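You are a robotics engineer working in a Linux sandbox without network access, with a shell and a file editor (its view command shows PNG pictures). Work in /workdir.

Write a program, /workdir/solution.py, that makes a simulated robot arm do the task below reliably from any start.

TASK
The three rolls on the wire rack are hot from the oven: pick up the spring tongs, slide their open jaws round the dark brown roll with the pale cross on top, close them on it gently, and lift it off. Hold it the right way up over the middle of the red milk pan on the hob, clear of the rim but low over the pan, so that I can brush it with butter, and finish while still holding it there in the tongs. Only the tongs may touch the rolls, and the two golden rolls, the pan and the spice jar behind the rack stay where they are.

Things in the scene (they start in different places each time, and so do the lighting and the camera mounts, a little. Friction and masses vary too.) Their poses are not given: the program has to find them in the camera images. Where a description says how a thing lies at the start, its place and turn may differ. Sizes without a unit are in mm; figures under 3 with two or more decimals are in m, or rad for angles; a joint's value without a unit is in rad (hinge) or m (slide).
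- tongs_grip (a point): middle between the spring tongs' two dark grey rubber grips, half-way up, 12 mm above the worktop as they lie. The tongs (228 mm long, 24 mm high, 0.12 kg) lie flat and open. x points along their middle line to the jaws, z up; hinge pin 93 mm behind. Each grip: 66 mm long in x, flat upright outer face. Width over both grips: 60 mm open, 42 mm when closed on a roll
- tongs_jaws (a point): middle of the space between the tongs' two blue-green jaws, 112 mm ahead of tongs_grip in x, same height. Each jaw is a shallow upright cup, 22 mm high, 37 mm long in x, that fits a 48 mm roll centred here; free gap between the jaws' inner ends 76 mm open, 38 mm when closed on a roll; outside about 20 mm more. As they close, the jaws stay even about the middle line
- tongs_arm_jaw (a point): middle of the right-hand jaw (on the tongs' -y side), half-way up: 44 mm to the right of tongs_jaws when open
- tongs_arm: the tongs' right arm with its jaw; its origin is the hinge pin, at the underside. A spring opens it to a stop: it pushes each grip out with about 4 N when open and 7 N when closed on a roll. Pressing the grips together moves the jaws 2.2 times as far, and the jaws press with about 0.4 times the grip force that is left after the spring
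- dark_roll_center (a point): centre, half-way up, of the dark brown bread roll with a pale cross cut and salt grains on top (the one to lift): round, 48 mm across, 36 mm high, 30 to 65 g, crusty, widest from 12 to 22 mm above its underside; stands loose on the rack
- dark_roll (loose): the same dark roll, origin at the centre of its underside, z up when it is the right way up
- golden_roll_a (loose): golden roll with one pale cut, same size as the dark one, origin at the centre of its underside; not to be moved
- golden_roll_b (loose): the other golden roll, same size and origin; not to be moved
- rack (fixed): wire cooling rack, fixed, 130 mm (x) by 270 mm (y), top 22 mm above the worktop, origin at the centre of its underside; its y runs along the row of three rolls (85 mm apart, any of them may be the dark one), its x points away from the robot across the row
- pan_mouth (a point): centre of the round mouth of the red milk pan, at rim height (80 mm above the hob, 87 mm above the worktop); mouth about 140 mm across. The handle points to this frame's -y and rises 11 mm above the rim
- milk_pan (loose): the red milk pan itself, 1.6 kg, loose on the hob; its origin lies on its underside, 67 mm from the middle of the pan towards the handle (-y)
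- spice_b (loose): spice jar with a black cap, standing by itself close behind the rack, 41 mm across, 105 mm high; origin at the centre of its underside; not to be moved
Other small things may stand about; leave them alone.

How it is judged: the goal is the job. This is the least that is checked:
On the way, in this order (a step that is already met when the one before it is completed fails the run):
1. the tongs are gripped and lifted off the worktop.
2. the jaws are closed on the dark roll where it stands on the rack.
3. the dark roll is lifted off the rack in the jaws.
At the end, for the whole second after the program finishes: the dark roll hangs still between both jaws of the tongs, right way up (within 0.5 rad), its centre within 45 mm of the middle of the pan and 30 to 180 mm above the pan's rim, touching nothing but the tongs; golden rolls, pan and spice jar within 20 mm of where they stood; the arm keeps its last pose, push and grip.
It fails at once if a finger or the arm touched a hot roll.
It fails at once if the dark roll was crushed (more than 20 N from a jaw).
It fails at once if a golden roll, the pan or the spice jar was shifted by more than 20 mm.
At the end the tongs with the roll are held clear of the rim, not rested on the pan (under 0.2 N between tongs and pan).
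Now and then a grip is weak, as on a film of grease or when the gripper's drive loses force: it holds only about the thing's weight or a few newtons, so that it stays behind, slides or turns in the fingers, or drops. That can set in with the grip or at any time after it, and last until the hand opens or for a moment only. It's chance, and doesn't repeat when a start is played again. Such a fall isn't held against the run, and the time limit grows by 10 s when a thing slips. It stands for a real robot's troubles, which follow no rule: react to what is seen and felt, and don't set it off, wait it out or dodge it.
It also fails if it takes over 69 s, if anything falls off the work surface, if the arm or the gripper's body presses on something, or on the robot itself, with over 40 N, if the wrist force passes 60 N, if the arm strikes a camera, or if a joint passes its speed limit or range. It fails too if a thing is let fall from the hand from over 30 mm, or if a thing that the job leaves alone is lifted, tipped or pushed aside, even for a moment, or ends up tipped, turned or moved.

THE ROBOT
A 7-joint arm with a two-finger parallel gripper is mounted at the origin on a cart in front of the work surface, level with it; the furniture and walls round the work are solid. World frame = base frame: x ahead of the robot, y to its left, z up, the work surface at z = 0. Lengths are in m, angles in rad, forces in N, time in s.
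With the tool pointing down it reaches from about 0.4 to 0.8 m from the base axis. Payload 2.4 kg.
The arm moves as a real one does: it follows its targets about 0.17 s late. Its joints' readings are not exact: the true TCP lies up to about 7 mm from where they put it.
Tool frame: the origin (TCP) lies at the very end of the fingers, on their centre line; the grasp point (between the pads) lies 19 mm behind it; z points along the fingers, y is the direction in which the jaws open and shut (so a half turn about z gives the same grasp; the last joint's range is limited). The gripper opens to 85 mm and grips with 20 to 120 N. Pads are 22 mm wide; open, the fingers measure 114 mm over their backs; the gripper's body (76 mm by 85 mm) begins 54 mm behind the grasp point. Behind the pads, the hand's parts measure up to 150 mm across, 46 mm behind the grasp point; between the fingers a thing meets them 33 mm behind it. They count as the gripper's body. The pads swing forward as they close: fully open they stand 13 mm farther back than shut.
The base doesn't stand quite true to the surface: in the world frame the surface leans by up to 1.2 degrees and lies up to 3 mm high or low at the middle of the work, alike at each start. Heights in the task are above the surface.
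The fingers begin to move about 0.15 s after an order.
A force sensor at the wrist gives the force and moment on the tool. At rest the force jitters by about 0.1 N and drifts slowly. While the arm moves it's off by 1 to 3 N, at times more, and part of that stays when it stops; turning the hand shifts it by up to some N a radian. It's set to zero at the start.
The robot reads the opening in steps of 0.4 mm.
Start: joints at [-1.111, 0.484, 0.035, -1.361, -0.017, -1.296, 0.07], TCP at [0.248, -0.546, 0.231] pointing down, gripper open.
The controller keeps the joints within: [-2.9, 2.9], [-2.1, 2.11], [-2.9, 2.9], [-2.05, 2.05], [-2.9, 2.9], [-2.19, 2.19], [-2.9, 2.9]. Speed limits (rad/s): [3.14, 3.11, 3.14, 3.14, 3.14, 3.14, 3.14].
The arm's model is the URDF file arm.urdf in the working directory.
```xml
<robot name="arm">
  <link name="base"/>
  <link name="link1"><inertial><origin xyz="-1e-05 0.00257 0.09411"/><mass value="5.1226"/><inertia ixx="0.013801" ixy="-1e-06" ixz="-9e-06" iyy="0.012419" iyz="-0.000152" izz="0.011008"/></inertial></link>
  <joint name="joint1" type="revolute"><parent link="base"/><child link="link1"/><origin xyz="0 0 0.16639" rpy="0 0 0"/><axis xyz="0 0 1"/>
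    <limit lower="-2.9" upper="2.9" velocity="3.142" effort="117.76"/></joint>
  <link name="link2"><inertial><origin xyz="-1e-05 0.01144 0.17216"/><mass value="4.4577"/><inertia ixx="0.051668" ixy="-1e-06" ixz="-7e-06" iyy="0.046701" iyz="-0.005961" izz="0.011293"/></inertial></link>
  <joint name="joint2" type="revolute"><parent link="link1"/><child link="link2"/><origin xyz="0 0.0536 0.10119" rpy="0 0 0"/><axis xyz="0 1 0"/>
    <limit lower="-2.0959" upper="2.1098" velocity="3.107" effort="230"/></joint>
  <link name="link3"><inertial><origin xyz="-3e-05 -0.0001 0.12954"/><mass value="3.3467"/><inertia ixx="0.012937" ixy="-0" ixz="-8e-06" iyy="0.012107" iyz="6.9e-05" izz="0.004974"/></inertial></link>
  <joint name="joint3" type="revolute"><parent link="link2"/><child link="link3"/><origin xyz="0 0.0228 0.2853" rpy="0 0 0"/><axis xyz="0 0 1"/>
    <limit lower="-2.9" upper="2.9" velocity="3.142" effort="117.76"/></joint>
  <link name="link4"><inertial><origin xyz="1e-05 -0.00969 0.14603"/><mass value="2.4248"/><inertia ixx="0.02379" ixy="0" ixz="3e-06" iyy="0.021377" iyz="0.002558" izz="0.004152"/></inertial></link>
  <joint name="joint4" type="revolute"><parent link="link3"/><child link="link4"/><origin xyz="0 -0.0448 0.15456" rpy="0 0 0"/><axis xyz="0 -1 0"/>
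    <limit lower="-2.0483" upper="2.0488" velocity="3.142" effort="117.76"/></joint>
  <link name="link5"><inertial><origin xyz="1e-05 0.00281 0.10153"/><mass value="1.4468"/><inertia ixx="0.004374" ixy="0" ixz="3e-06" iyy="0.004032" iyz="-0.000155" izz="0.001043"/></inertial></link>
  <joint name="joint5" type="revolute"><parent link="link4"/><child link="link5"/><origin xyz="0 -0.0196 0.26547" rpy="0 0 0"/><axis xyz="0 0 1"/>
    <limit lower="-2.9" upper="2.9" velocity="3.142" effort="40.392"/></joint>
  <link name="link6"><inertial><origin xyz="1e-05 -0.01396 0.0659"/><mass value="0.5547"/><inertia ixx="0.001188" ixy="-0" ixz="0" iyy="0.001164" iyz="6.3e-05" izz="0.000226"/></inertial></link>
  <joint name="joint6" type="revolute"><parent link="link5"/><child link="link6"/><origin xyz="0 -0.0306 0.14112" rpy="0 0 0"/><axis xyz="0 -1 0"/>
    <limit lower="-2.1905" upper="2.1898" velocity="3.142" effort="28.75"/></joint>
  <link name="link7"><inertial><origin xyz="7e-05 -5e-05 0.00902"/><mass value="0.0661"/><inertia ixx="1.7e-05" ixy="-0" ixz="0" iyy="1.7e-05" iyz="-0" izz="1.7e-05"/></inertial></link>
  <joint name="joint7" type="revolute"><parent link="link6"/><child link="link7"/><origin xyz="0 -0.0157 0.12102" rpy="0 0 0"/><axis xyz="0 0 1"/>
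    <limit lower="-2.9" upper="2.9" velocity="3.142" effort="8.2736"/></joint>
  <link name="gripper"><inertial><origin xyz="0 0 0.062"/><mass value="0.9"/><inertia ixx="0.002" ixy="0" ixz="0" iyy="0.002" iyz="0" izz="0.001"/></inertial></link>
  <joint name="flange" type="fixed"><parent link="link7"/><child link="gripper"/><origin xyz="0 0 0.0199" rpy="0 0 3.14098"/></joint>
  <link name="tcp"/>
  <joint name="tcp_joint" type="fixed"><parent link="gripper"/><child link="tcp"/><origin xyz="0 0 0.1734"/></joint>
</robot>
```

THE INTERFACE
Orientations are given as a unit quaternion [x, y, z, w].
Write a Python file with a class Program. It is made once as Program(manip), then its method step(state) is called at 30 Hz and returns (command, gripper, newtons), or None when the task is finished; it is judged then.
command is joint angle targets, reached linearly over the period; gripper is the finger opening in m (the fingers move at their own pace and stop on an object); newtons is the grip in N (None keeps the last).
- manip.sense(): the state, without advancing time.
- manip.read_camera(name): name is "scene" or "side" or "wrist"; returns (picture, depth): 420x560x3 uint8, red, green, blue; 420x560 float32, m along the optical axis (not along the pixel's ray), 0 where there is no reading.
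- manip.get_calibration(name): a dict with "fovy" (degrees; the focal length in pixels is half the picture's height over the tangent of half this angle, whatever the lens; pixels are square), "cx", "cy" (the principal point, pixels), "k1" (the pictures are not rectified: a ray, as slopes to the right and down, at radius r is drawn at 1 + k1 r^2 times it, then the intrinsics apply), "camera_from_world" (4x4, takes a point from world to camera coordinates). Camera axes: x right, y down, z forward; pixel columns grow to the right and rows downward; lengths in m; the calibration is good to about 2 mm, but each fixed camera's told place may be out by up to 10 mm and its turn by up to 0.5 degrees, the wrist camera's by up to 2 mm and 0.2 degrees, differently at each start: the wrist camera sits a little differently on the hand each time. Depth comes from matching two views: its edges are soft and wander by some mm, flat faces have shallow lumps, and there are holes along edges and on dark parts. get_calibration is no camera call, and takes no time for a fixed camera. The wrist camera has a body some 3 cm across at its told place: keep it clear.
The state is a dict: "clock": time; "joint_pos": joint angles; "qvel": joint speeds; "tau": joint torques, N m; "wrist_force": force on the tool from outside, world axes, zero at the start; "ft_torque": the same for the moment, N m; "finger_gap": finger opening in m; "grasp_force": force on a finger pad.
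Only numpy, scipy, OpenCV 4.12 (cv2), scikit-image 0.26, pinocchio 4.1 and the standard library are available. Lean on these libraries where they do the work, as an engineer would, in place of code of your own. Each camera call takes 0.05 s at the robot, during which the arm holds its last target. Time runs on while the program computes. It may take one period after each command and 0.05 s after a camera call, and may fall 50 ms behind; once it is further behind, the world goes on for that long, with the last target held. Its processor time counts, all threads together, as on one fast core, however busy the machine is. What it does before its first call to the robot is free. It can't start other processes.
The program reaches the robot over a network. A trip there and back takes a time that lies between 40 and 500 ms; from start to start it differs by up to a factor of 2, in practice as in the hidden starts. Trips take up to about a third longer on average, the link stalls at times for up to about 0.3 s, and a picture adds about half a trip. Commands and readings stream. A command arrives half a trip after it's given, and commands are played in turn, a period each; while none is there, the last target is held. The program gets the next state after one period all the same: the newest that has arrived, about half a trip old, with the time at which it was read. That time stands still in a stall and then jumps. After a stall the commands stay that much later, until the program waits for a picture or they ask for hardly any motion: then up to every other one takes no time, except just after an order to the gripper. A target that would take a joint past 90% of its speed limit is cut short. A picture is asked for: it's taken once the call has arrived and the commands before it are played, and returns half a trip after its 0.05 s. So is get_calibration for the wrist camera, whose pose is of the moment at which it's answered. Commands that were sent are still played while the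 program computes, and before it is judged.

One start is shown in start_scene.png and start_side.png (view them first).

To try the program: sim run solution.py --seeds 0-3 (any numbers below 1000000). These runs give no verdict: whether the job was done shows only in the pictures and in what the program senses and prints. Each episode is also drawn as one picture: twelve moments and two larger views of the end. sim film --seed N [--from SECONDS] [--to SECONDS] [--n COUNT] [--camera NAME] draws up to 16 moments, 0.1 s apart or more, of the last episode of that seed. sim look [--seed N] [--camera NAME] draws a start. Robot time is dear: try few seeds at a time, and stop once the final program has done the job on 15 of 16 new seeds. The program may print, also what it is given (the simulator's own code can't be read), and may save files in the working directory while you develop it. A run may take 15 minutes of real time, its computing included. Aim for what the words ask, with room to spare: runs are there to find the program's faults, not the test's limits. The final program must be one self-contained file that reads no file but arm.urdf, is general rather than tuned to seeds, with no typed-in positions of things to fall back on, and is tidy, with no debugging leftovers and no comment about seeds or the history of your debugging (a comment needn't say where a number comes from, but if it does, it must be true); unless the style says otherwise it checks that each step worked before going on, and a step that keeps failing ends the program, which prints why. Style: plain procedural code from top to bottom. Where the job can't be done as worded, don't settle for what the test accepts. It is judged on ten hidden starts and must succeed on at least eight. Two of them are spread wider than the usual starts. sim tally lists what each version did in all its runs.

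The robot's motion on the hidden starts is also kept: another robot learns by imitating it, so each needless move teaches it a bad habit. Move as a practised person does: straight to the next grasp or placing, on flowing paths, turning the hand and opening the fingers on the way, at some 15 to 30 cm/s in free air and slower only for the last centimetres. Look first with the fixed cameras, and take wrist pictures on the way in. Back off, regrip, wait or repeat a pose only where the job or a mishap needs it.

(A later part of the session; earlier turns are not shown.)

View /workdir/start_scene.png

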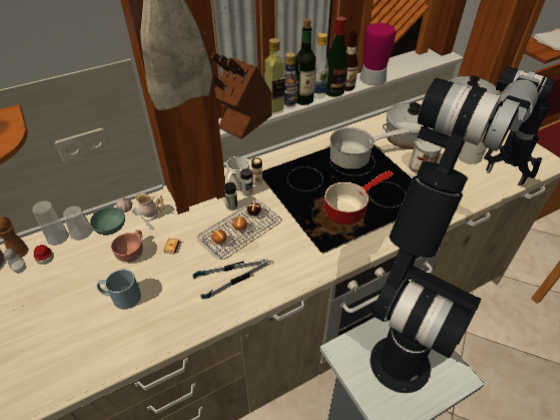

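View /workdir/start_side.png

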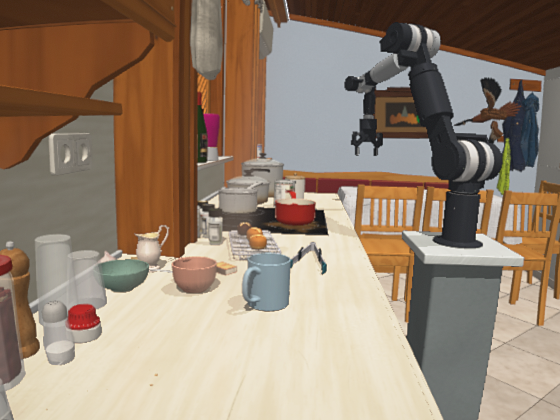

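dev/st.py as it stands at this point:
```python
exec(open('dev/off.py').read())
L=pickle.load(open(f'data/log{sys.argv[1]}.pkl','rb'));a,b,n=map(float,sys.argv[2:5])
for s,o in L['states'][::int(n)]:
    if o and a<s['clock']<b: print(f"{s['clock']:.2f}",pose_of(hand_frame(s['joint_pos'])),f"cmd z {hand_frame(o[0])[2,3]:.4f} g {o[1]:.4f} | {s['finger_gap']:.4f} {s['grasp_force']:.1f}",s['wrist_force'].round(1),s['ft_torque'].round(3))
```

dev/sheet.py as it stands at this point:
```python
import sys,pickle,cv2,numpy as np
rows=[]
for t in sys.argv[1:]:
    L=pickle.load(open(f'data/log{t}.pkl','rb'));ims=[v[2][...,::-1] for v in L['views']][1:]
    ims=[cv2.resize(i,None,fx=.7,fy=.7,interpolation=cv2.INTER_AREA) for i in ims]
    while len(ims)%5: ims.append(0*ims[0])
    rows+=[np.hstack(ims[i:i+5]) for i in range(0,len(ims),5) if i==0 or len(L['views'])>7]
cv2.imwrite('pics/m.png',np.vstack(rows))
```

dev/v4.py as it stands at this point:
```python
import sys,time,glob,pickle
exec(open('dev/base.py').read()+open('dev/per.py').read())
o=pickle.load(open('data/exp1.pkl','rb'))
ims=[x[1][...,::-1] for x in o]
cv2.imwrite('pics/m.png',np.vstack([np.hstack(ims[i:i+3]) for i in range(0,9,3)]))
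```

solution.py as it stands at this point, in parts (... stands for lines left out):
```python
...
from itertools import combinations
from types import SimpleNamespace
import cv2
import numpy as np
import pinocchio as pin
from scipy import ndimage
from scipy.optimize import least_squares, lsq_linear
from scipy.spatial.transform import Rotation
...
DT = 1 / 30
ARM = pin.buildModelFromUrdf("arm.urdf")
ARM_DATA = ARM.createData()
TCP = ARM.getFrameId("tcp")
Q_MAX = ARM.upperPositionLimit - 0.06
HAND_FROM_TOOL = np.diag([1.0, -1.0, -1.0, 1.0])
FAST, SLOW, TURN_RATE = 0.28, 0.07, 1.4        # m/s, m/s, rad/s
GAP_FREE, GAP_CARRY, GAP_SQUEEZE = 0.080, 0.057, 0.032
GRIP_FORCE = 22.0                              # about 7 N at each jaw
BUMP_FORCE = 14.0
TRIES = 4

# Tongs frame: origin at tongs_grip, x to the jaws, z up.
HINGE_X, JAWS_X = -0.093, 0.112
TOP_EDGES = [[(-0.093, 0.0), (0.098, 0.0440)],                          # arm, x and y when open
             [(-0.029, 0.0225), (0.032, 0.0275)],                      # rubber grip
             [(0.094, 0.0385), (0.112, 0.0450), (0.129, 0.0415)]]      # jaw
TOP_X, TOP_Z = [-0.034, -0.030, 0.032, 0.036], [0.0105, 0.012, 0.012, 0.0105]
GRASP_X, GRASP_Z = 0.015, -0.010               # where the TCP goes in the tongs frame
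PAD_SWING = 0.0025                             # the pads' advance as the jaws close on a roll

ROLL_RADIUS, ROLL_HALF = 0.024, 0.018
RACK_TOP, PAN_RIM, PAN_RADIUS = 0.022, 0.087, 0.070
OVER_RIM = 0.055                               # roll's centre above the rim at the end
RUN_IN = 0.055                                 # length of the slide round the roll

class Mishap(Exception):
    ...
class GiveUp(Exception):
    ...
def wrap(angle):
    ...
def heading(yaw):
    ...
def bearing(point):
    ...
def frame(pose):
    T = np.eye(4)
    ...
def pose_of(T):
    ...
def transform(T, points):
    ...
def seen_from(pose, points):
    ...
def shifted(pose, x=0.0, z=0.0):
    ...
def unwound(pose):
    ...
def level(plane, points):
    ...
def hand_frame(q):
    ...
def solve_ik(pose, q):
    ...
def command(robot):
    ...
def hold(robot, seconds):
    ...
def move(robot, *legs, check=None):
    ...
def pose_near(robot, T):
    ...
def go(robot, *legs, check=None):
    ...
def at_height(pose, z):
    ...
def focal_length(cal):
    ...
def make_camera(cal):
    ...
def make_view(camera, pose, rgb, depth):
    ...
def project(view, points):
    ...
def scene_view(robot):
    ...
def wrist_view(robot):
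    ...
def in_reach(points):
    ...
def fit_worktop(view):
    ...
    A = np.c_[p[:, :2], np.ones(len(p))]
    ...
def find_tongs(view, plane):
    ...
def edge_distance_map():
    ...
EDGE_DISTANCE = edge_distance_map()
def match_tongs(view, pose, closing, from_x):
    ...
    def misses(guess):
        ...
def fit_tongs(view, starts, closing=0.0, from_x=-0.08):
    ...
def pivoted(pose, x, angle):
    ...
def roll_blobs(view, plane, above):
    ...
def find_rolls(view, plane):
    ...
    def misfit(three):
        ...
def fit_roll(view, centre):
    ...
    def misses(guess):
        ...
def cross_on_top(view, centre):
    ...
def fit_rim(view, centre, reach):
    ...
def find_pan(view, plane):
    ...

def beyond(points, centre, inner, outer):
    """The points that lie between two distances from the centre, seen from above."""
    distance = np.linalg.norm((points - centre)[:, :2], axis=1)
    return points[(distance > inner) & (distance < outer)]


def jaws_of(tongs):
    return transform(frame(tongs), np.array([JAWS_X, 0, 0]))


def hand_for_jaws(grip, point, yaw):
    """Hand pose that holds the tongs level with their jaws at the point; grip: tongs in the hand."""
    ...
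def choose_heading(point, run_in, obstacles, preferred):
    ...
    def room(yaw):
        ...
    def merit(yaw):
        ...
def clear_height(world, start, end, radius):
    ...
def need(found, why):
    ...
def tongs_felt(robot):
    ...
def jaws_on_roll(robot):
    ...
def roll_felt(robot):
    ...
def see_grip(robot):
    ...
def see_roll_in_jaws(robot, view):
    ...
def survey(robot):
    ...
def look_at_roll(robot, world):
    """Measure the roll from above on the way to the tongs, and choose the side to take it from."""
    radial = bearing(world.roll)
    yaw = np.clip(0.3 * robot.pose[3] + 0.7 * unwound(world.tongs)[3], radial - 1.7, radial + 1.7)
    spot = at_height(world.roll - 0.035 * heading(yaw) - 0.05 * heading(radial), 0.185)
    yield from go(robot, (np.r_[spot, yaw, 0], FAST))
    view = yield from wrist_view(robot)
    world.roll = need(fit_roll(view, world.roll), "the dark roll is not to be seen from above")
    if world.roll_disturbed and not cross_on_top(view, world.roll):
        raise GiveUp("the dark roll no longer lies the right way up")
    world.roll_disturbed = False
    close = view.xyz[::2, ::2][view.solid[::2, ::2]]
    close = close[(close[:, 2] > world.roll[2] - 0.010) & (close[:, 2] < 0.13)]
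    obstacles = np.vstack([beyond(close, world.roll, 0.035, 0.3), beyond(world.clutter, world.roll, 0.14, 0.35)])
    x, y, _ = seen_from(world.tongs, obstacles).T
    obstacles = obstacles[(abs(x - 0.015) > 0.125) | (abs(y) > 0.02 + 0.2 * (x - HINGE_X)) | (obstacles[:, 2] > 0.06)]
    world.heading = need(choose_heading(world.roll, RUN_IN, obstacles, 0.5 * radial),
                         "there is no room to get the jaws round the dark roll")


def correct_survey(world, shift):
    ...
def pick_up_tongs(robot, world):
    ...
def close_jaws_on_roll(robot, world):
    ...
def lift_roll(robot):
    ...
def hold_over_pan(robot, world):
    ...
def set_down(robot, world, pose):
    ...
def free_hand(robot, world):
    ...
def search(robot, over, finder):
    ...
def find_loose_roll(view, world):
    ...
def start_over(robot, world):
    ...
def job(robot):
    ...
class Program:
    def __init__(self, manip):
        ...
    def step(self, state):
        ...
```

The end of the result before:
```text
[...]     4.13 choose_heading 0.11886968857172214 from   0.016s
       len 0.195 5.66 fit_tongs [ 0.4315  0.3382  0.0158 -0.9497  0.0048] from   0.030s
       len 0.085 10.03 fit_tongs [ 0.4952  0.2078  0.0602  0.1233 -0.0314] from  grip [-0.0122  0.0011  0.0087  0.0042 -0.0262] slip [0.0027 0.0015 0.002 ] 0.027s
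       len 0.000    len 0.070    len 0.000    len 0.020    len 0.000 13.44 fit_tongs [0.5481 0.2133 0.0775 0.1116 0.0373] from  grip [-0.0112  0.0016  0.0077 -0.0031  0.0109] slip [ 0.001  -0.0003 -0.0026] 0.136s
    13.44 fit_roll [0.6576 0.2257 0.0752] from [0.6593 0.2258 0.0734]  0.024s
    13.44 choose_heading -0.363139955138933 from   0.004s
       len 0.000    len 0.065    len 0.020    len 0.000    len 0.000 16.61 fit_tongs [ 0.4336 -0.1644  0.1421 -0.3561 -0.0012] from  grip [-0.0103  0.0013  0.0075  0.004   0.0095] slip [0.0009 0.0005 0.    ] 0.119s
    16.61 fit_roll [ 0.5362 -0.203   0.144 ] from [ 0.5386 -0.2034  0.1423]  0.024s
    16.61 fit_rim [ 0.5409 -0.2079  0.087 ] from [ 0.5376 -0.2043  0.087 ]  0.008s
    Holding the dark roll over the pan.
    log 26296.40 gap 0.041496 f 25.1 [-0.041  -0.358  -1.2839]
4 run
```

```bash
cd /workdir; cat > dev/t4.py <<'E'
exec(open('dev/off.py').read());ims=[]
for t in ['26321.25','26302.14']:
    L,vs=load(f'data/log{t}.pkl');row=[]
    cs=[c for c in L['calls'] if c[0]=='fit_tongs']
    for n,i,a,k,r in cs[:3]:
        view=vs[i];pose=r if not k else pose_of(view.hand@frame([-.013,0,.009,0,0]))
        x, y, z0 = np.moveaxis(seen_from(pose, view.xyz), -1, 0);z=z0
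        near = (x > k.get('from_x',-.08)) & (x < 0.15) & (abs(y) < 0.07) & (z > -0.004) & (z < 0.026)
        z = np.clip(np.nan_to_num(z, nan=-0.015), -0.015, 0.03).astype(np.float32)
        thin = cv2.morphologyEx(z, cv2.MORPH_TOPHAT, np.ones((31, 31))) > 0.008
        top=near & thin & view.solid & (z > cv2.dilate(z, np.ones((9, 9))) - 0.002)
        im=view.rgb.astype('u1');im[top]=(255,0,0);row.append(im[...,::-1])
        for s in(1,-1): print(i,s,np.array([np.median(z[top&(s*y>0)&(abs(x-c)<.005)]) if (top&(s*y>0)&(abs(x-c)<.005)).any() else np.nan for c in np.arange(-.06,.13,.01)]).astype(float).round(4)*1000)
    ims.append(np.hstack(row))
cv2.imwrite('pics/m.png',np.vstack(ims))
E
python dev/t4.py
```

View /workdir/pics/m.png

```text
2 1 [10.   9.9  9.7 10.1 12.4 12.1 12.5 12.5 12.5 12.4 10.6  9.5 10.2 10.  10.  10.6 11.3 11.6 11.5]
2 -1 [ 9.5  9.7  9.7  9.5 10.9 11.5 11.6 11.9 12.  11.7 10.   9.5  9.4  9.6  9.4  9.6 10.7 10.4 10.7]
3 1 [ nan  nan  nan  nan  nan  nan  nan  nan  nan  nan 11.7 12.2 12.3 12.7 13.3 13.9 14.7 15.1 15.4]
3 -1 [ nan  nan  nan  nan  nan  nan  nan  nan  nan  nan 10.8 11.2 11.5 11.9 12.  12.7 13.9 14.  14.3]
4 1 [ nan  nan  nan  nan  nan  nan  nan  nan  nan  nan  8.8  8.9  9.1  9.1  9.4 10.4 14.4 16.7 16.7]
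4 -1 [ nan  nan  nan  nan  nan  nan  nan  nan  nan  nan  8.   8.1  8.3  8.7  8.6  9.3 15.3 17.5 10.8]
2 1 [ 9.2  9.1  8.9  9.4 11.3 11.6 11.3 11.4 11.5 11.4  8.8  9.1  9.   8.8  8.9  9.3 10.4 10.4 10.6]
2 -1 [ 9.3  9.6  9.  10.1 12.2 12.4 12.  12.2 12.5 12.5 10.4 10.5 10.3 10.6 10.5 10.6 11.8 11.8 12.3]
3 1 [ nan  nan  nan  nan  nan  nan  nan  nan  nan  nan 10.9 11.4 11.7 11.9 12.2 12.5 13.6 13.8 14.3]
3 -1 [ nan  nan  nan  nan  nan  nan  nan  nan  nan  nan 11.7 12.2 12.3 12.7 12.9 13.7 14.5 14.8 14.9]
4 1 [ nan  nan  nan  nan  nan  nan  nan  nan  nan  nan  7.7  8.3  8.1  8.2  8.3  9.  14.5 12.4 14.3]
4 -1 [ nan  nan  nan  nan  nan  nan  nan  nan  nan  nan  8.2  8.6  8.6  8.9  8.9  9.4 14.9 17.1 16. ]
```

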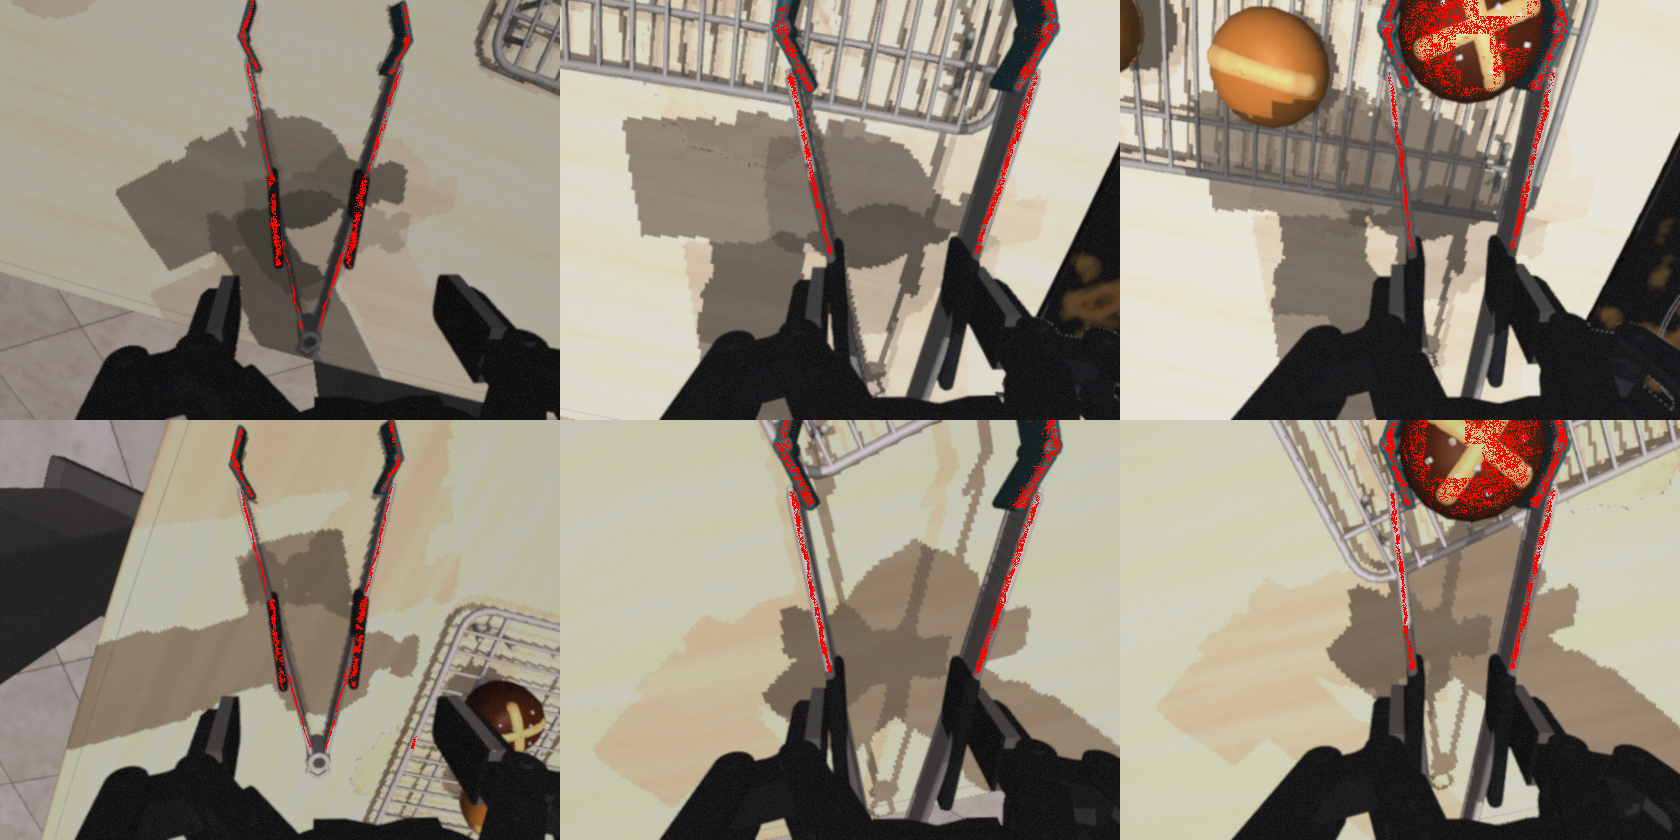

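```bash
cd /workdir; cat > dev/edlib.py <<'E'
s=open('solution.py').read()
def rep(a,b):
    global s
    assert s.count(a)==1,a
    s=s.replace(a,b)
def between(a,b,new):
    global s
    i=s.index(a);j=s.index(b,i) if b else len(s)
    s=s[:i]+new+s[j:]
def save(): open('solution.py','w').write(s)
E
cat > dev/ed3.py <<'E'
exec(open('dev/edlib.py').read())
rep("TOP_X, TOP_Z = [-0.034, -0.030, 0.032, 0.036], [0.0105, 0.012, 0.012, 0.0105]","TOP_X = [-0.034, -0.030, 0.032, 0.036, 0.092, 0.096]                   # heights of these edges along x\nTOP_Z = [0.010, 0.012, 0.012, 0.010, 0.010, 0.011]")
rep("""(z > -0.004) & (z < 0.026)
""","""(z > -0.004) & (z < 0.026)
    near &= np.hypot(x - JAWS_X, y) > ROLL_RADIUS
""")
rep("PAD_SWING = 0.0025                             # the pads' advance as the jaws close on a roll","JAW_SINK = 0.004                               # the jaws sink this far as they close on a roll")
s=s.replace("PAD_SWING","JAW_SINK")
between("    x, y, _ = seen_from(world.tongs, obstacles).T","    world.heading = need","    obstacles = obstacles[~on_tongs(world.tongs, obstacles)]\n")
rep("def jaws_of(",'''def on_tongs(tongs, points):
    x, y, z = seen_from(tongs, points).T
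    return (abs(x - 0.015) < 0.125) & (abs(y) < 0.02 + 0.2 * (x - HINGE_X)) & (z < 0.025)


def jaws_of(''')
save()
E
python dev/ed3.py
cat > dev/t5.py <<'E'
exec(open('dev/off.py').read());import time
for f in sorted(glob.glob('data/log2[56]*')):
    L,vs=load(f)
    for n,i,a,k,r in L['calls']:
        if n=='fit_tongs' and k:
            v=vs[i];gap=v.st['finger_gap'];t=time.time();l,p=match_tongs(v,pose_of(v.hand@frame([-.015,0,.01 if gap>.05 else .006,0,0])),(.0605-gap)/.2,.035)
            g=pose_of(np.linalg.inv(v.hand)@frame(p));ro=fit_roll(v,jaws_of(p)) if gap<.05 else None
            print(f[8:16],round(gap,4),round(l,3),g,jaws_of(g),seen_from(p,ro) if ro is not None else '',round(time.time()-t,3))
E
python dev/t5.py
cat > dev/fault.py <<'E'


# ---- emulated grip faults (development only)
_F = dict(t=None, over=False)
def _mark(name):
    f = globals()[name]
    def g(*a):
        if name == PHASE and _F['t'] is None: _F['t'] = len(LOG['states']) + round(DELAY * 30)
        return (yield from f(*a))
    globals()[name] = g
_mark(PHASE)
_P2 = Program
class Program(_P2):
    def step(self, state):
        out = _P2.step(self, state)
        if out and _F['t'] and len(LOG['states']) >= _F['t'] and not _F['over']:
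            if len(LOG['states']) == _F['t']: print(_clock(), 'FAULT', self.robot.pose)
            if out[1] > 0.07: _F['over'] = True
            return out[0], max(out[1], FGAP), out[2]
        return out
E
cat > dev/f.sh <<'E'
cd /workdir; (cat solution.py dev/log.py; echo "PHASE,DELAY,FGAP='$2',$3,$4"; cat dev/fault.py) > dev/runf$1.py; sim run dev/runf$1.py --seeds $1
E
sh dev/f.sh 11 close_jaws_on_roll 0.2 0.068;  sh dev/f.sh 12 close_jaws_on_roll 1.6 0.068; sh dev/f.sh 13 lift_roll 0.3 0.068; sh dev/f.sh 14 hold_over_pan 1.0 0.057
```

```text
25988.28 0.0571 0.09 [-0.0115 -0.0003  0.0094 -0.0014 -0.0206] [ 0.1004 -0.0004  0.0117]  0.027
25988.28 0.0415 0.09 [-0.0113 -0.0003  0.007   0.0025 -0.0012] [ 0.1007 -0.0001  0.0071] [ 0.1107 -0.001   0.0018] 0.058
25990.26 0.0571 0.09 [-0.0134  0.0009  0.0095  0.0048 -0.0119] [0.0986 0.0014 0.0108]  0.027
25990.26 0.0419 0.09 [-0.0134  0.0014  0.0072  0.0006  0.0026] [0.0986 0.0015 0.0069] [ 0.1113 -0.0004  0.0014] 0.039
25991.03 0.0571 0.09 [-0.0107 -0.0011  0.008   0.0111 -0.0163] [0.1012 0.0001 0.0099]  0.027
25991.03 0.0415 0.09 [-0.0114 -0.001   0.0056  0.0129  0.0008] [0.1006 0.0005 0.0055] [ 0.1119 -0.0007  0.0014] 0.048
25991.70 0.0571 0.09 [-0.012  -0.0003  0.0105 -0.0105 -0.0068] [ 0.1    -0.0015  0.0113]  0.026
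25991.70 0.0415 0.09 [-0.0118 -0.0004  0.0076 -0.0099 -0.0016] [ 0.1002 -0.0015  0.0078] [ 0.1112 -0.0008  0.0015] 0.045
26016.61 0.0571 0.06 [-0.0124  0.001   0.0184 -0.02    0.2678] [ 0.0956 -0.0012 -0.0112]  0.022
26019.05 0.0571 0.09 [-0.0129 -0.0002  0.0086  0.0077 -0.0143] [0.0991 0.0006 0.0102]  0.024
26019.05 0.0415 0.09 [-0.0129  0.0004  0.0061  0.0009 -0.0011] [0.0991 0.0005 0.0062] [ 0.111  -0.0005 -0.0003] 0.055
26020.95 0.0571 0.09 [-0.0122 -0.0009  0.0098 -0.0014 -0.0158] [ 0.0998 -0.0011  0.0115]  0.025
26020.95 0.0415 0.095 [-0.012  -0.0009  0.0072 -0.0002 -0.0007] [ 0.1    -0.0009  0.0073] [ 0.111  -0.0008  0.0016] 0.05
26021.12 0.0571 0.09 [-0.013  -0.0002  0.0106 -0.0126 -0.0076] [ 0.099  -0.0016  0.0114]  0.022
26021.12 0.0415 0.09 [-0.0124 -0.0006  0.0078 -0.0083 -0.0003] [ 0.0996 -0.0015  0.0079] [ 0.1108 -0.0008  0.0014] 0.043
26296.40 0.0571 0.09 [-0.0125  0.0008  0.0099  0.0074 -0.011 ] [0.0995 0.0016 0.0112]  0.022
26296.40 0.0415 0.09 [-0.0124  0.0013  0.0075  0.0008  0.0019] [0.0996 0.0014 0.0072] [ 0.1115 -0.0001  0.001 ] 0.051
26296.40 0.0415 0.095 [-0.0121  0.0015  0.0075 -0.001   0.0024] [0.0999 0.0014 0.0073] [ 0.1114 -0.0001  0.001 ] 0.04
26302.14 0.0571 0.09 [-0.013   0.0011  0.0092 -0.0064 -0.0295] [0.099  0.0004 0.0125]  0.02
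26302.14 0.0415 0.09 [-0.0127  0.0009  0.0068 -0.0005 -0.0086] [0.0993 0.0008 0.0078] [ 0.1109 -0.0006  0.0018] 0.05
26302.14 0.0415 0.09 [-0.0129  0.0007  0.007   0.001  -0.0075] [0.0991 0.0008 0.0078] [ 0.1114 -0.0005  0.0018] 0.038
26302.54 0.0571 0.085 [-0.0123 -0.0005  0.0084 -0.0061 -0.0335] [ 0.0997 -0.0012  0.0122]  0.021
26302.54 0.0419 0.09 [-0.0125 -0.0009  0.0058 -0.0023 -0.022 ] [ 0.0995 -0.0011  0.0083] [ 0.1113 -0.0011  0.0008] 0.052
26302.54 0.0419 0.09 [-0.0127 -0.001   0.0058  0.0001 -0.0224] [ 0.0992 -0.001   0.0083] [ 0.1118 -0.0012  0.0008] 0.038
26321.25 0.0571 0.09 [-0.0133  0.0001  0.0088  0.0088 -0.0349] [0.0986 0.0011 0.0127]  0.019
26321.25 0.0419 0.09 [-0.0132  0.0002  0.0064  0.0074 -0.0198] [0.0988 0.0011 0.0087] [ 0.111  -0.0006  0.0011] 0.045
26321.25 0.0571 0.09 [-0.0143  0.0002  0.0092  0.0032 -0.0379] [0.0976 0.0006 0.0135]  0.018
26321.25 0.0419 0.09 [-0.014   0.0001  0.0069  0.0041 -0.0199] [0.098  0.0006 0.0091] [ 0.1108 -0.0007  0.0023] 0.051
26321.25 0.0419 0.09 [-0.0143  0.0002  0.0068  0.0036 -0.0212] [0.0977 0.0006 0.0091] [ 0.1114 -0.0008  0.0023] 0.038
seed 11: ran (23.52 s, 0.31 s of it while the program computed)
  peaks (forces smoothed over 0.04 s; joint_speed as a share of its limit): {'wrist_N': 8.55, 'joint_speed': 0.55}
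  printed:
    0.0 find_tongs [ 0.392   0.256   0.0057 -1.1868  0.    ] from   0.075s
    0.0 fit_rim [ 0.635  -0.2278  0.0756] from [ 0.6333 -0.223   0.0756]  0.012s
    3.56 fit_roll [0.6053 0.0946 0.0449] from [0.5977 0.0897 0.0314]  0.012s
    3.56 choose_heading 0.7744663827864958 from   0.012s
       len 0.200 5.24 fit_tongs [ 0.404   0.2529  0.0157 -1.1547  0.0133] from   0.030s
    7.36 FAULT [ 0.41    0.2393  0.0086 -1.1547  0.    ]
    Starting over: the tongs have left the fingers.
    9.76 find_tongs [ 0.396   0.264   0.0192 -1.1868  0.    ] from   0.060s
       len 0.205 10.93 fit_tongs [ 0.4021  0.2515  0.0158 -1.1557  0.0149] from   0.036s
       len 0.085 16.02 fit_tongs [ 0.4883 -0.0207  0.0606  0.7803 -0.0193] from  grip [-0.0119 -0.0008  0.0093  0.0055 -0.0049] slip [ 0.0029 -0.0002  0.0013] 0.031s
       len 0.090 19.46 fit_tongs [0.5252 0.0165 0.0762 0.7735 0.014 ] from  grip [-0.0118 -0.0007  0.007   0.0045  0.009 ] slip [0.0001 0.0001 0.0001] 0.028s
    19.46 fit_roll [0.6051 0.0935 0.0736] from [0.6053 0.0947 0.0746]  0.020s
    19.46 choose_heading -0.3338150823514102 from   0.004s
       len 0.090 21.81 fit_tongs [ 0.5369 -0.1853  0.1452 -0.3305 -0.0014] from  grip [-0.0118 -0.0007  0.0069  0.0049  0.0091] slip [ 0.     -0.     -0.0001] 0.024s
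    21.81 fit_roll [ 0.6419 -0.2221  0.1444] from [ 0.6428 -0.2217  0.1453]  0.024s
    21.81 fit_rim [ 0.6403 -0.2228  0.0892] from [ 0.6426 -0.2229  0.0892]  0.004s
    Holding the dark roll over the pan.
    log 26435.88 gap 0.041496 f 25.0 [-0.0261  0.0604 -1.3395]
seed 11 drawn, picture: /workdir/pics/film_31_11.png
1 run
seed 12: ran (15.18 s, 0.32 s of it while the program computed)
  peaks (forces smoothed over 0.04 s; joint_speed as a share of its limit): {'wrist_N': 8.86, 'joint_speed': 0.22}
  printed:
    0.0 find_tongs [0.444  0.32   0.0143 0.9076 0.    ] from   0.072s
    0.0 fit_rim [ 0.5373 -0.127   0.0873] from [ 0.5307 -0.1272  0.0873]  0.008s
    3.71 fit_roll [0.6214 0.1945 0.0482] from [0.6221 0.1862 0.0418]  0.012s
    3.71 choose_heading 0.09539873729862 from   0.012s
       len 0.210 5.4 fit_tongs [ 0.4505  0.3341  0.0191  0.8909 -0.015 ] from   0.032s
    8.85 FAULT [0.467  0.1797 0.0681 0.0954 0.015 ]
       len 0.000    len 0.000    len 0.000    len 0.000    len 0.000 9.35 fit_tongs None from   0.131s
    Starting over: the tongs have turned away in the fingers.
    11.69 find_tongs [0.436  0.176  0.02   0.1396 0.    ] from   0.063s
    12.81 fit_roll [0.6219 0.1936 0.0487] from [0.6256 0.1873 0.0476]  0.008s
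    13.64 fit_roll [0.6212 0.1938 0.0481] from [0.6219 0.1936 0.0487]  0.008s
    13.64 cross_on_top True from   0.006s
    13.64 choose_heading None from   0.008s
    Stopped: there is no room to get the jaws round the dark roll.
    log 26465.05 gap 0.08008 f 0.0 [-0.1008 -0.3825 -0.0686]
seed 12 drawn, picture: /workdir/pics/film_32_12.png
1 run
seed 13: ran (18.13 s, 0.21 s of it while the program computed)
  peaks (forces smoothed over 0.04 s; joint_speed as a share of its limit): {'wrist_N': 7.49, 'joint_speed': 0.3}
  printed:
    0.0 find_tongs [0.472  0.348  0.015  1.6755 0.    ] from   0.062s
    0.0 fit_rim [ 0.5712 -0.2486  0.0862] from [ 0.5709 -0.247   0.0862]  0.011s
    3.68 fit_roll [0.6533 0.1948 0.049 ] from [0.6451 0.19   0.0425]  0.015s
    3.68 choose_heading 0.14319360810123163 from   0.008s
       len 0.210 5.33 fit_tongs [ 0.4763  0.3657  0.0203  1.6737 -0.0142] from   0.036s
       len 0.085 9.78 fit_tongs [ 0.4903  0.1711  0.0641  0.1342 -0.0226] from  grip [-0.0126 -0.0006  0.0083 -0.0094 -0.0374] slip [ 0.0025 -0.0016  0.0011] 0.028s
    12.22 FAULT [0.5544 0.1812 0.0515 0.1526 0.0374]
    Starting over: the jaws are not closed on the roll.
    14.54 find_tongs [0.52   0.176  0.0205 0.0698 0.    ] from   0.068s
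    15.72 fit_roll [0.6529 0.192  0.0493] from [0.6488 0.1882 0.0483]  0.011s
    16.62 fit_roll [0.6514 0.1919 0.0486] from [0.6529 0.192  0.0493]  0.008s
    16.62 cross_on_top True from   0.004s
    16.62 choose_heading None from   0.008s
    Stopped: there is no room to get the jaws round the dark roll.
    log 26497.34 gap 0.08008 f 0.0 [ 0.1842 -0.4361 -0.2933]
seed 13 drawn, picture: /workdir/pics/film_33_13.png
1 run
seed 14: ran (24.95 s, 0.07 s of it while the program computed)
  peaks (forces smoothed over 0.04 s; joint_speed as a share of its limit): {'wrist_N': 9.46, 'joint_speed': 0.53}
  printed:
    0.0 find_tongs [ 0.432   0.38    0.0193 -1.7453  0.    ] from   0.065s
    0.0 fit_rim [ 0.4801 -0.1488  0.0861] from [ 0.4777 -0.15    0.0861]  0.008s
    4.07 fit_roll [0.6695 0.2424 0.0473] from [0.664  0.2541 0.0456]  0.012s
    4.07 choose_heading 0.032758219454204596 from   0.019s
       len 0.200 5.59 fit_tongs [ 0.4359  0.3644  0.0178 -1.7444  0.0175] from   0.036s
       len 0.090 10.14 fit_tongs [ 0.5046  0.2363  0.0634  0.0391 -0.0163] from  grip [-0.0128 -0.0008  0.0095  0.0064  0.0012] slip [ 0.0021 -0.0001  0.0011] 0.035s
       len 0.090 13.39 fit_tongs [0.558  0.2388 0.0785 0.0331 0.0142] from  grip [-0.0122 -0.0007  0.0071  0.0067  0.0152] slip [ 0.0005  0.0001 -0.    ] 0.028s
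    13.39 fit_roll [0.6689 0.2419 0.0766] from [0.67   0.2425 0.0769]  0.024s
    13.39 choose_heading -1.0690782301070159 from   0.008s
    14.57 FAULT [ 0.5366  0.1599  0.1433 -0.2556 -0.0048]
    Starting over: the jaws are not closed on the roll.
    21.82 fit_roll [0.4409 0.103  0.0213] from [0.4364 0.1041 0.0205]  0.012s
    23.43 fit_roll [0.4417 0.1104 0.022 ] from [0.4409 0.103  0.0213]  0.012s
    23.43 cross_on_top False from   0.004s
    Stopped: the dark roll no longer lies the right way up.
    log 26539.13 gap 0.08008 f 0.0 [-1.2166 -0.2247 -0.1048]
seed 14 drawn, picture: /workdir/pics/film_34_14.png
1 run
```

```bash
cd /workdir; sed -i 's/ if i==0 or len(L\[.views.\])>7//' dev/sheet.py; python dev/sheet.py 26435.88 26465.05 26497.34 26539.13; sim film --seed 14 --from 14.4 --to 17.4 --n 12 --camera side
```

View /workdir/pics/m.png

```text
picture: /workdir/pics/part_0_14.png
```

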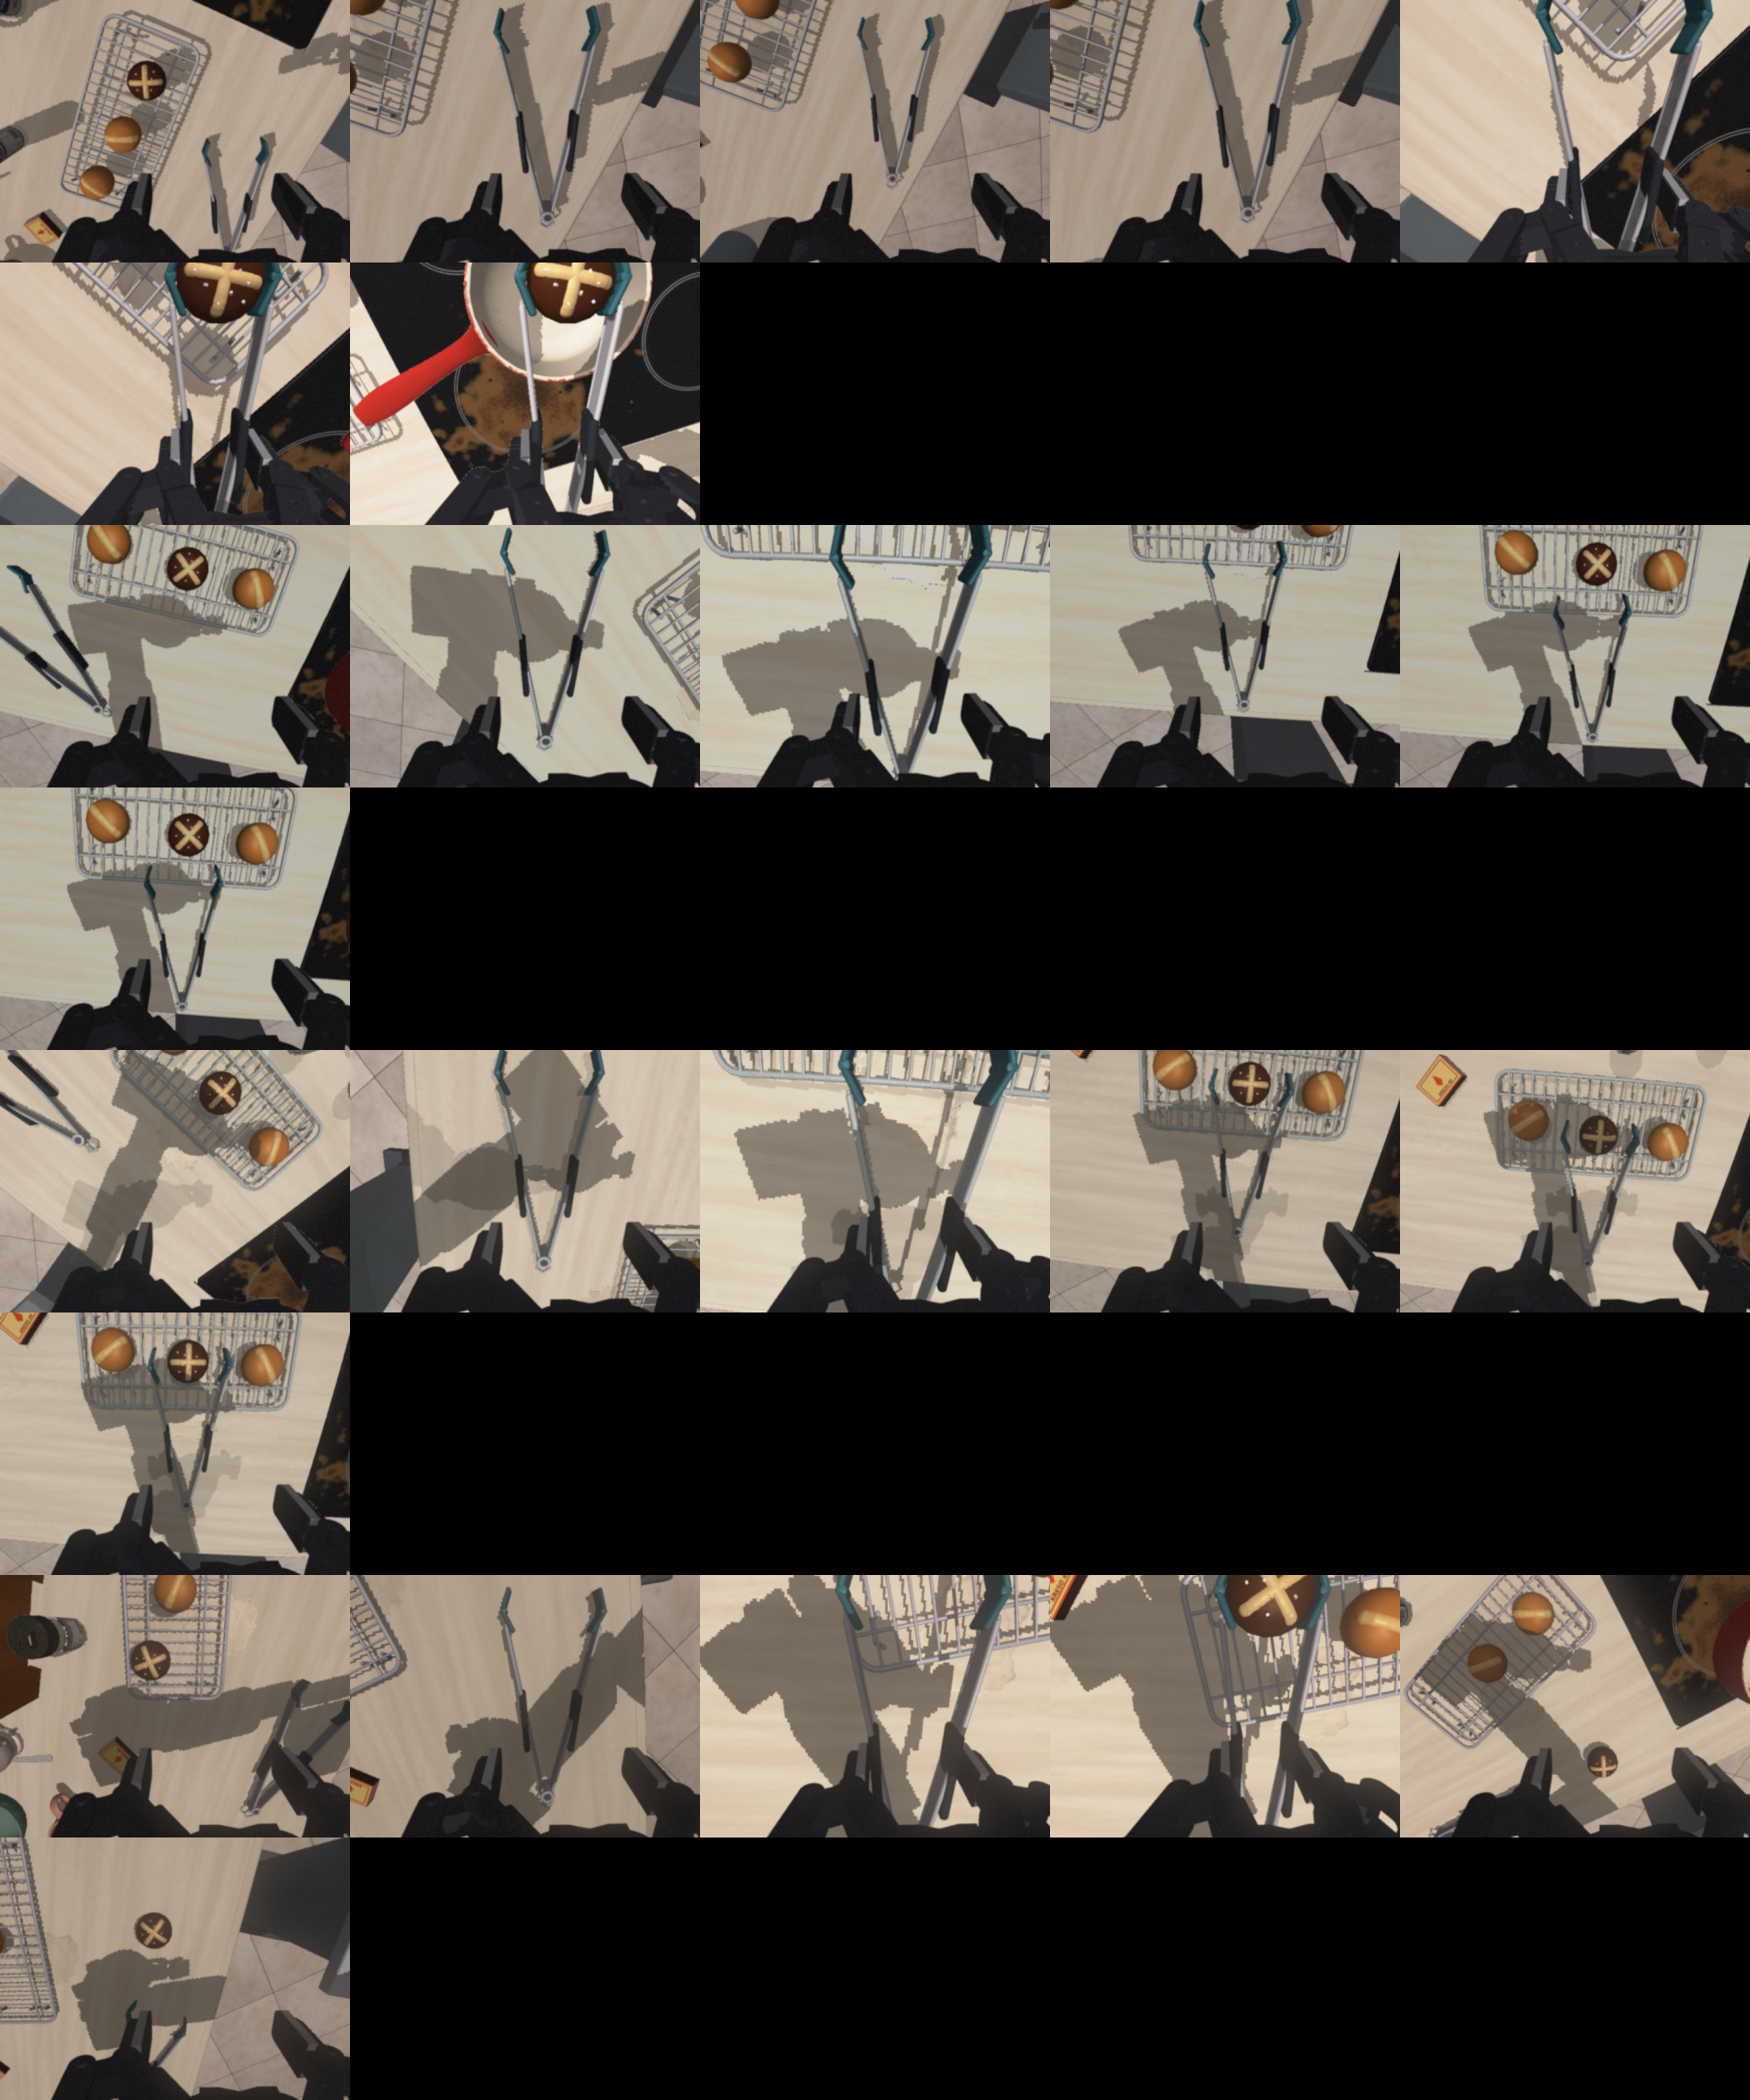

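```bash
cd /workdir; cat > dev/t6.py <<'E'
exec(open('dev/off.py').read())
for f in sorted(glob.glob('data/log2[56]*')):
    L,vs=load(f)
    n,i,a,k,r=[c for c in L['calls'] if c[0]=='fit_roll'][0];v=vs[i]
    pl=fit_worktop(v);bl=[fit_roll(v,b[0]) for b in roll_blobs(v,pl,.036)]
    close=v.xyz[::2,::2][v.solid[::2,::2]];close=beyond(close[(close[:,2]>r[2]-.01)&(close[:,2]<.13)],r,.035,.3)
    def room(yaw):
        x, y, z = seen_from([*r, yaw, 0], close).T
        return np.hypot(x - np.clip(x, -0.27, 0.02), np.maximum(abs(y) - np.where(z > 0.035, 0.075, 0.047), 0)).min(initial=1)
    print(f[8:16],[(b-r)[:2].round(3) for b in bl if b is not None and np.linalg.norm(b-r)>.02],[round(room(y)*1000) for y in np.arange(-.6,.9,.1)])
    for n,i,a,k,c in L['calls']:
      if n=='fit_roll' and vs[i].st['finger_gap']>.07:
        view=vs[i];offset=view.xyz-c
        crown = (np.hypot(offset[..., 0], offset[..., 1]) < 0.018) & (offset[..., 2] > 0)
        red, green, _ = cv2.blur(view.rgb, (3, 3))[crown].T
        out=[]
        for p in (green/(red+1),np.log(green+1)):
            lo,hi=np.percentile(p,[15,85]);out+=[round(float(hi-lo),2),offset[crown][p>(lo+hi)/2,:2].mean(0)]
        print('        ',*out)
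E
python dev/t6.py
```

```text
25896.90 [array([ 0.036, -0.072]), array([-0.002,  0.09 ])] [3, 8, 12, 14, 10, 7, 6, 6, 6, 8, 9, 10, 9, 7, 5]
         0.08 [-0.0005  0.0002] 0.95 [ 0. -0.]
25897.28 [array([-0.007,  0.084]), array([-0.01 , -0.324])] [0, 1, 5, 9, 12, 14, 15, 15, 15, 14, 13, 11, 12, 14, 17]
         0.35 [-0.0008  0.0006] 1.58 [-0.0007  0.0007]
25897.57 [array([ 0.006, -0.091]), array([0.11, 0.25])] [23, 21, 19, 19, 20, 22, 23, 23, 22, 21, 18, 14, 10, 4, 0]
         0.4 [-0.003   0.0135] 1.19 [ 0.0002 -0.0003]
25899.09 [array([-0.02 , -0.087]), array([-0.02 , -0.172])] [14, 15, 17, 18, 18, 18, 16, 14, 11, 7, 2, 0, 0, 0, 0]
         0.33 [-0.0003  0.0006] 1.66 [-0.0002  0.0008]
25988.28 [array([-0.007,  0.084]), array([-0.003, -0.326])] [0, 1, 5, 9, 12, 14, 14, 15, 14, 13, 12, 11, 12, 14, 17]
         0.35 [-0.0007  0.0005] 1.62 [0.0005 0.0008]
25990.26 [array([ 0.036, -0.072]), array([-0.002,  0.09 ])] [3, 8, 12, 14, 11, 7, 6, 5, 7, 8, 9, 9, 9, 7, 5]
         0.08 [-0.0005  0.0002] 0.94 [ 0.0001 -0.0001]
25991.03 [array([ 0.007, -0.092])] [23, 21, 20, 20, 21, 23, 24, 23, 23, 21, 18, 15, 11, 5, 0]
         0.28 [-0.0032  0.0115] 0.96 [-0.0012  0.001 ]
25991.70 [array([-0.02 , -0.087]), array([-0.02 , -0.172])] [15, 16, 18, 19, 19, 18, 16, 14, 10, 6, 1, 0, 0, 0, 0]
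         0.32 [-0.0001  0.0007] 1.67 [-0.0001  0.001 ]
26016.61 [array([-0.03 ,  0.073]), array([-0.028,  0.156])] [0, 0, 0, 0, 0, 0, 3, 6, 8, 9, 9, 8, 7, 6, 5]
         0.38 [-0.0001 -0.0002] 1.71 [-0.0001 -0.0001]
26019.05 [array([-0.022, -0.072]), array([-0.021,  0.095])] [0, 3, 8, 8, 8, 6, 4, 2, 0, 0, 0, 0, 0, 0, 0]
         0.24 [-0.0006 -0.0004] 1.35 [-0.0004 -0.0005]
26020.95 [array([ 0.039, -0.087]), array([ 0.032, -0.171])] [38, 33, 29, 25, 22, 21, 20, 21, 22, 24, 24, 24, 23, 20, 18]
         0.43 [0.0002 0.0001] 1.71 [0.0003 0.0002]
26021.12 [array([-0.005, -0.084]), array([ 0.008, -0.165])] [12, 10, 10, 12, 13, 14, 14, 13, 11, 8, 4, 0, 0, 0, 0]
         0.45 [0.0002 0.0002] 1.76 [0.0006 0.0001]
26296.40 [array([ 0.006, -0.078])] [11, 8, 5, 6, 7, 9, 9, 9, 8, 7, 5, 3, 0, 0, 0]
         0.31 [-0.0002 -0.0007] 1.61 [-0.0002 -0.001 ]
26302.14 [array([ 0.044, -0.062]), array([ 0.05 , -0.149])] [28, 25, 21, 16, 12, 8, 6, 3, 1, 2, 4, 5, 5, 5, 4]
         0.44 [-0.0003  0.0007] 1.7 [-0.0002  0.0008]
26302.54 [array([-0.044,  0.084]), array([-0.009, -0.079])] [0, 0, 0, 0, 5, 9, 9, 7, 5, 2, 0, 0, 0, 0, 0]
         0.17 [-0.0001  0.0007] 1.07 [0.     0.0006]
26321.25 [array([-0.03 ,  0.073]), array([-0.028,  0.156])] [0, 0, 0, 0, 0, 0, 3, 6, 7, 8, 8, 8, 7, 5, 4]
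         0.37 [-0.0001 -0.0004] 1.69 [-0.0002 -0.0002]
         0.29 [ 0.0004 -0.0001] 1.46 [ 0.0011 -0.0004]
         0.37 [ 0.0001 -0.0001] 1.68 [0.0001 0.    ]
26435.88 [array([0.004, 0.077]), array([0.016, 0.161])] [0, 0, 1, 3, 5, 6, 6, 5, 4, 2, 2, 4, 6, 9, 14]
         0.31 [ 0.0002 -0.001 ] 1.64 [ 0.0004 -0.0006]
26465.05 [array([0.004, 0.092]), array([ 0.002, -0.082])] [8, 8, 7, 8, 10, 11, 11, 11, 9, 7, 5, 2, 0, 0, 0]
         0.36 [ 0.0003 -0.0002] 1.69 [ 0.0003 -0.0003]
         0.36 [-0.      0.0001] 1.69 [0.0001 0.    ]
         0.36 [ 0.0002 -0.0002] 1.67 [ 0.0003 -0.0003]
26497.34 [array([ 0.005, -0.09 ])] [2, 6, 9, 11, 13, 14, 15, 15, 14, 13, 11, 11, 6, 1, 0]
         0.18 [-0.0011  0.0003] 1.3 [0.0006 0.0005]
         0.1 [-0.0001  0.0001] 0.91 [0.0008 0.0001]
         0.19 [-0.      0.0002] 1.28 [0.0006 0.0001]
26539.13 [array([-0.011, -0.082])] [11, 11, 12, 13, 14, 14, 14, 12, 10, 7, 3, 0, 0, 0, 0]
         0.09 [ 0.0001 -0.0002] 0.96 [-0.0005 -0.0008]
         0.07 [ 0.0016 -0.0012] 0.9 [ 0.0013 -0.0012]
         0.2 [-0.0053  0.0144] 1.57 [-0.0009  0.0001]
```

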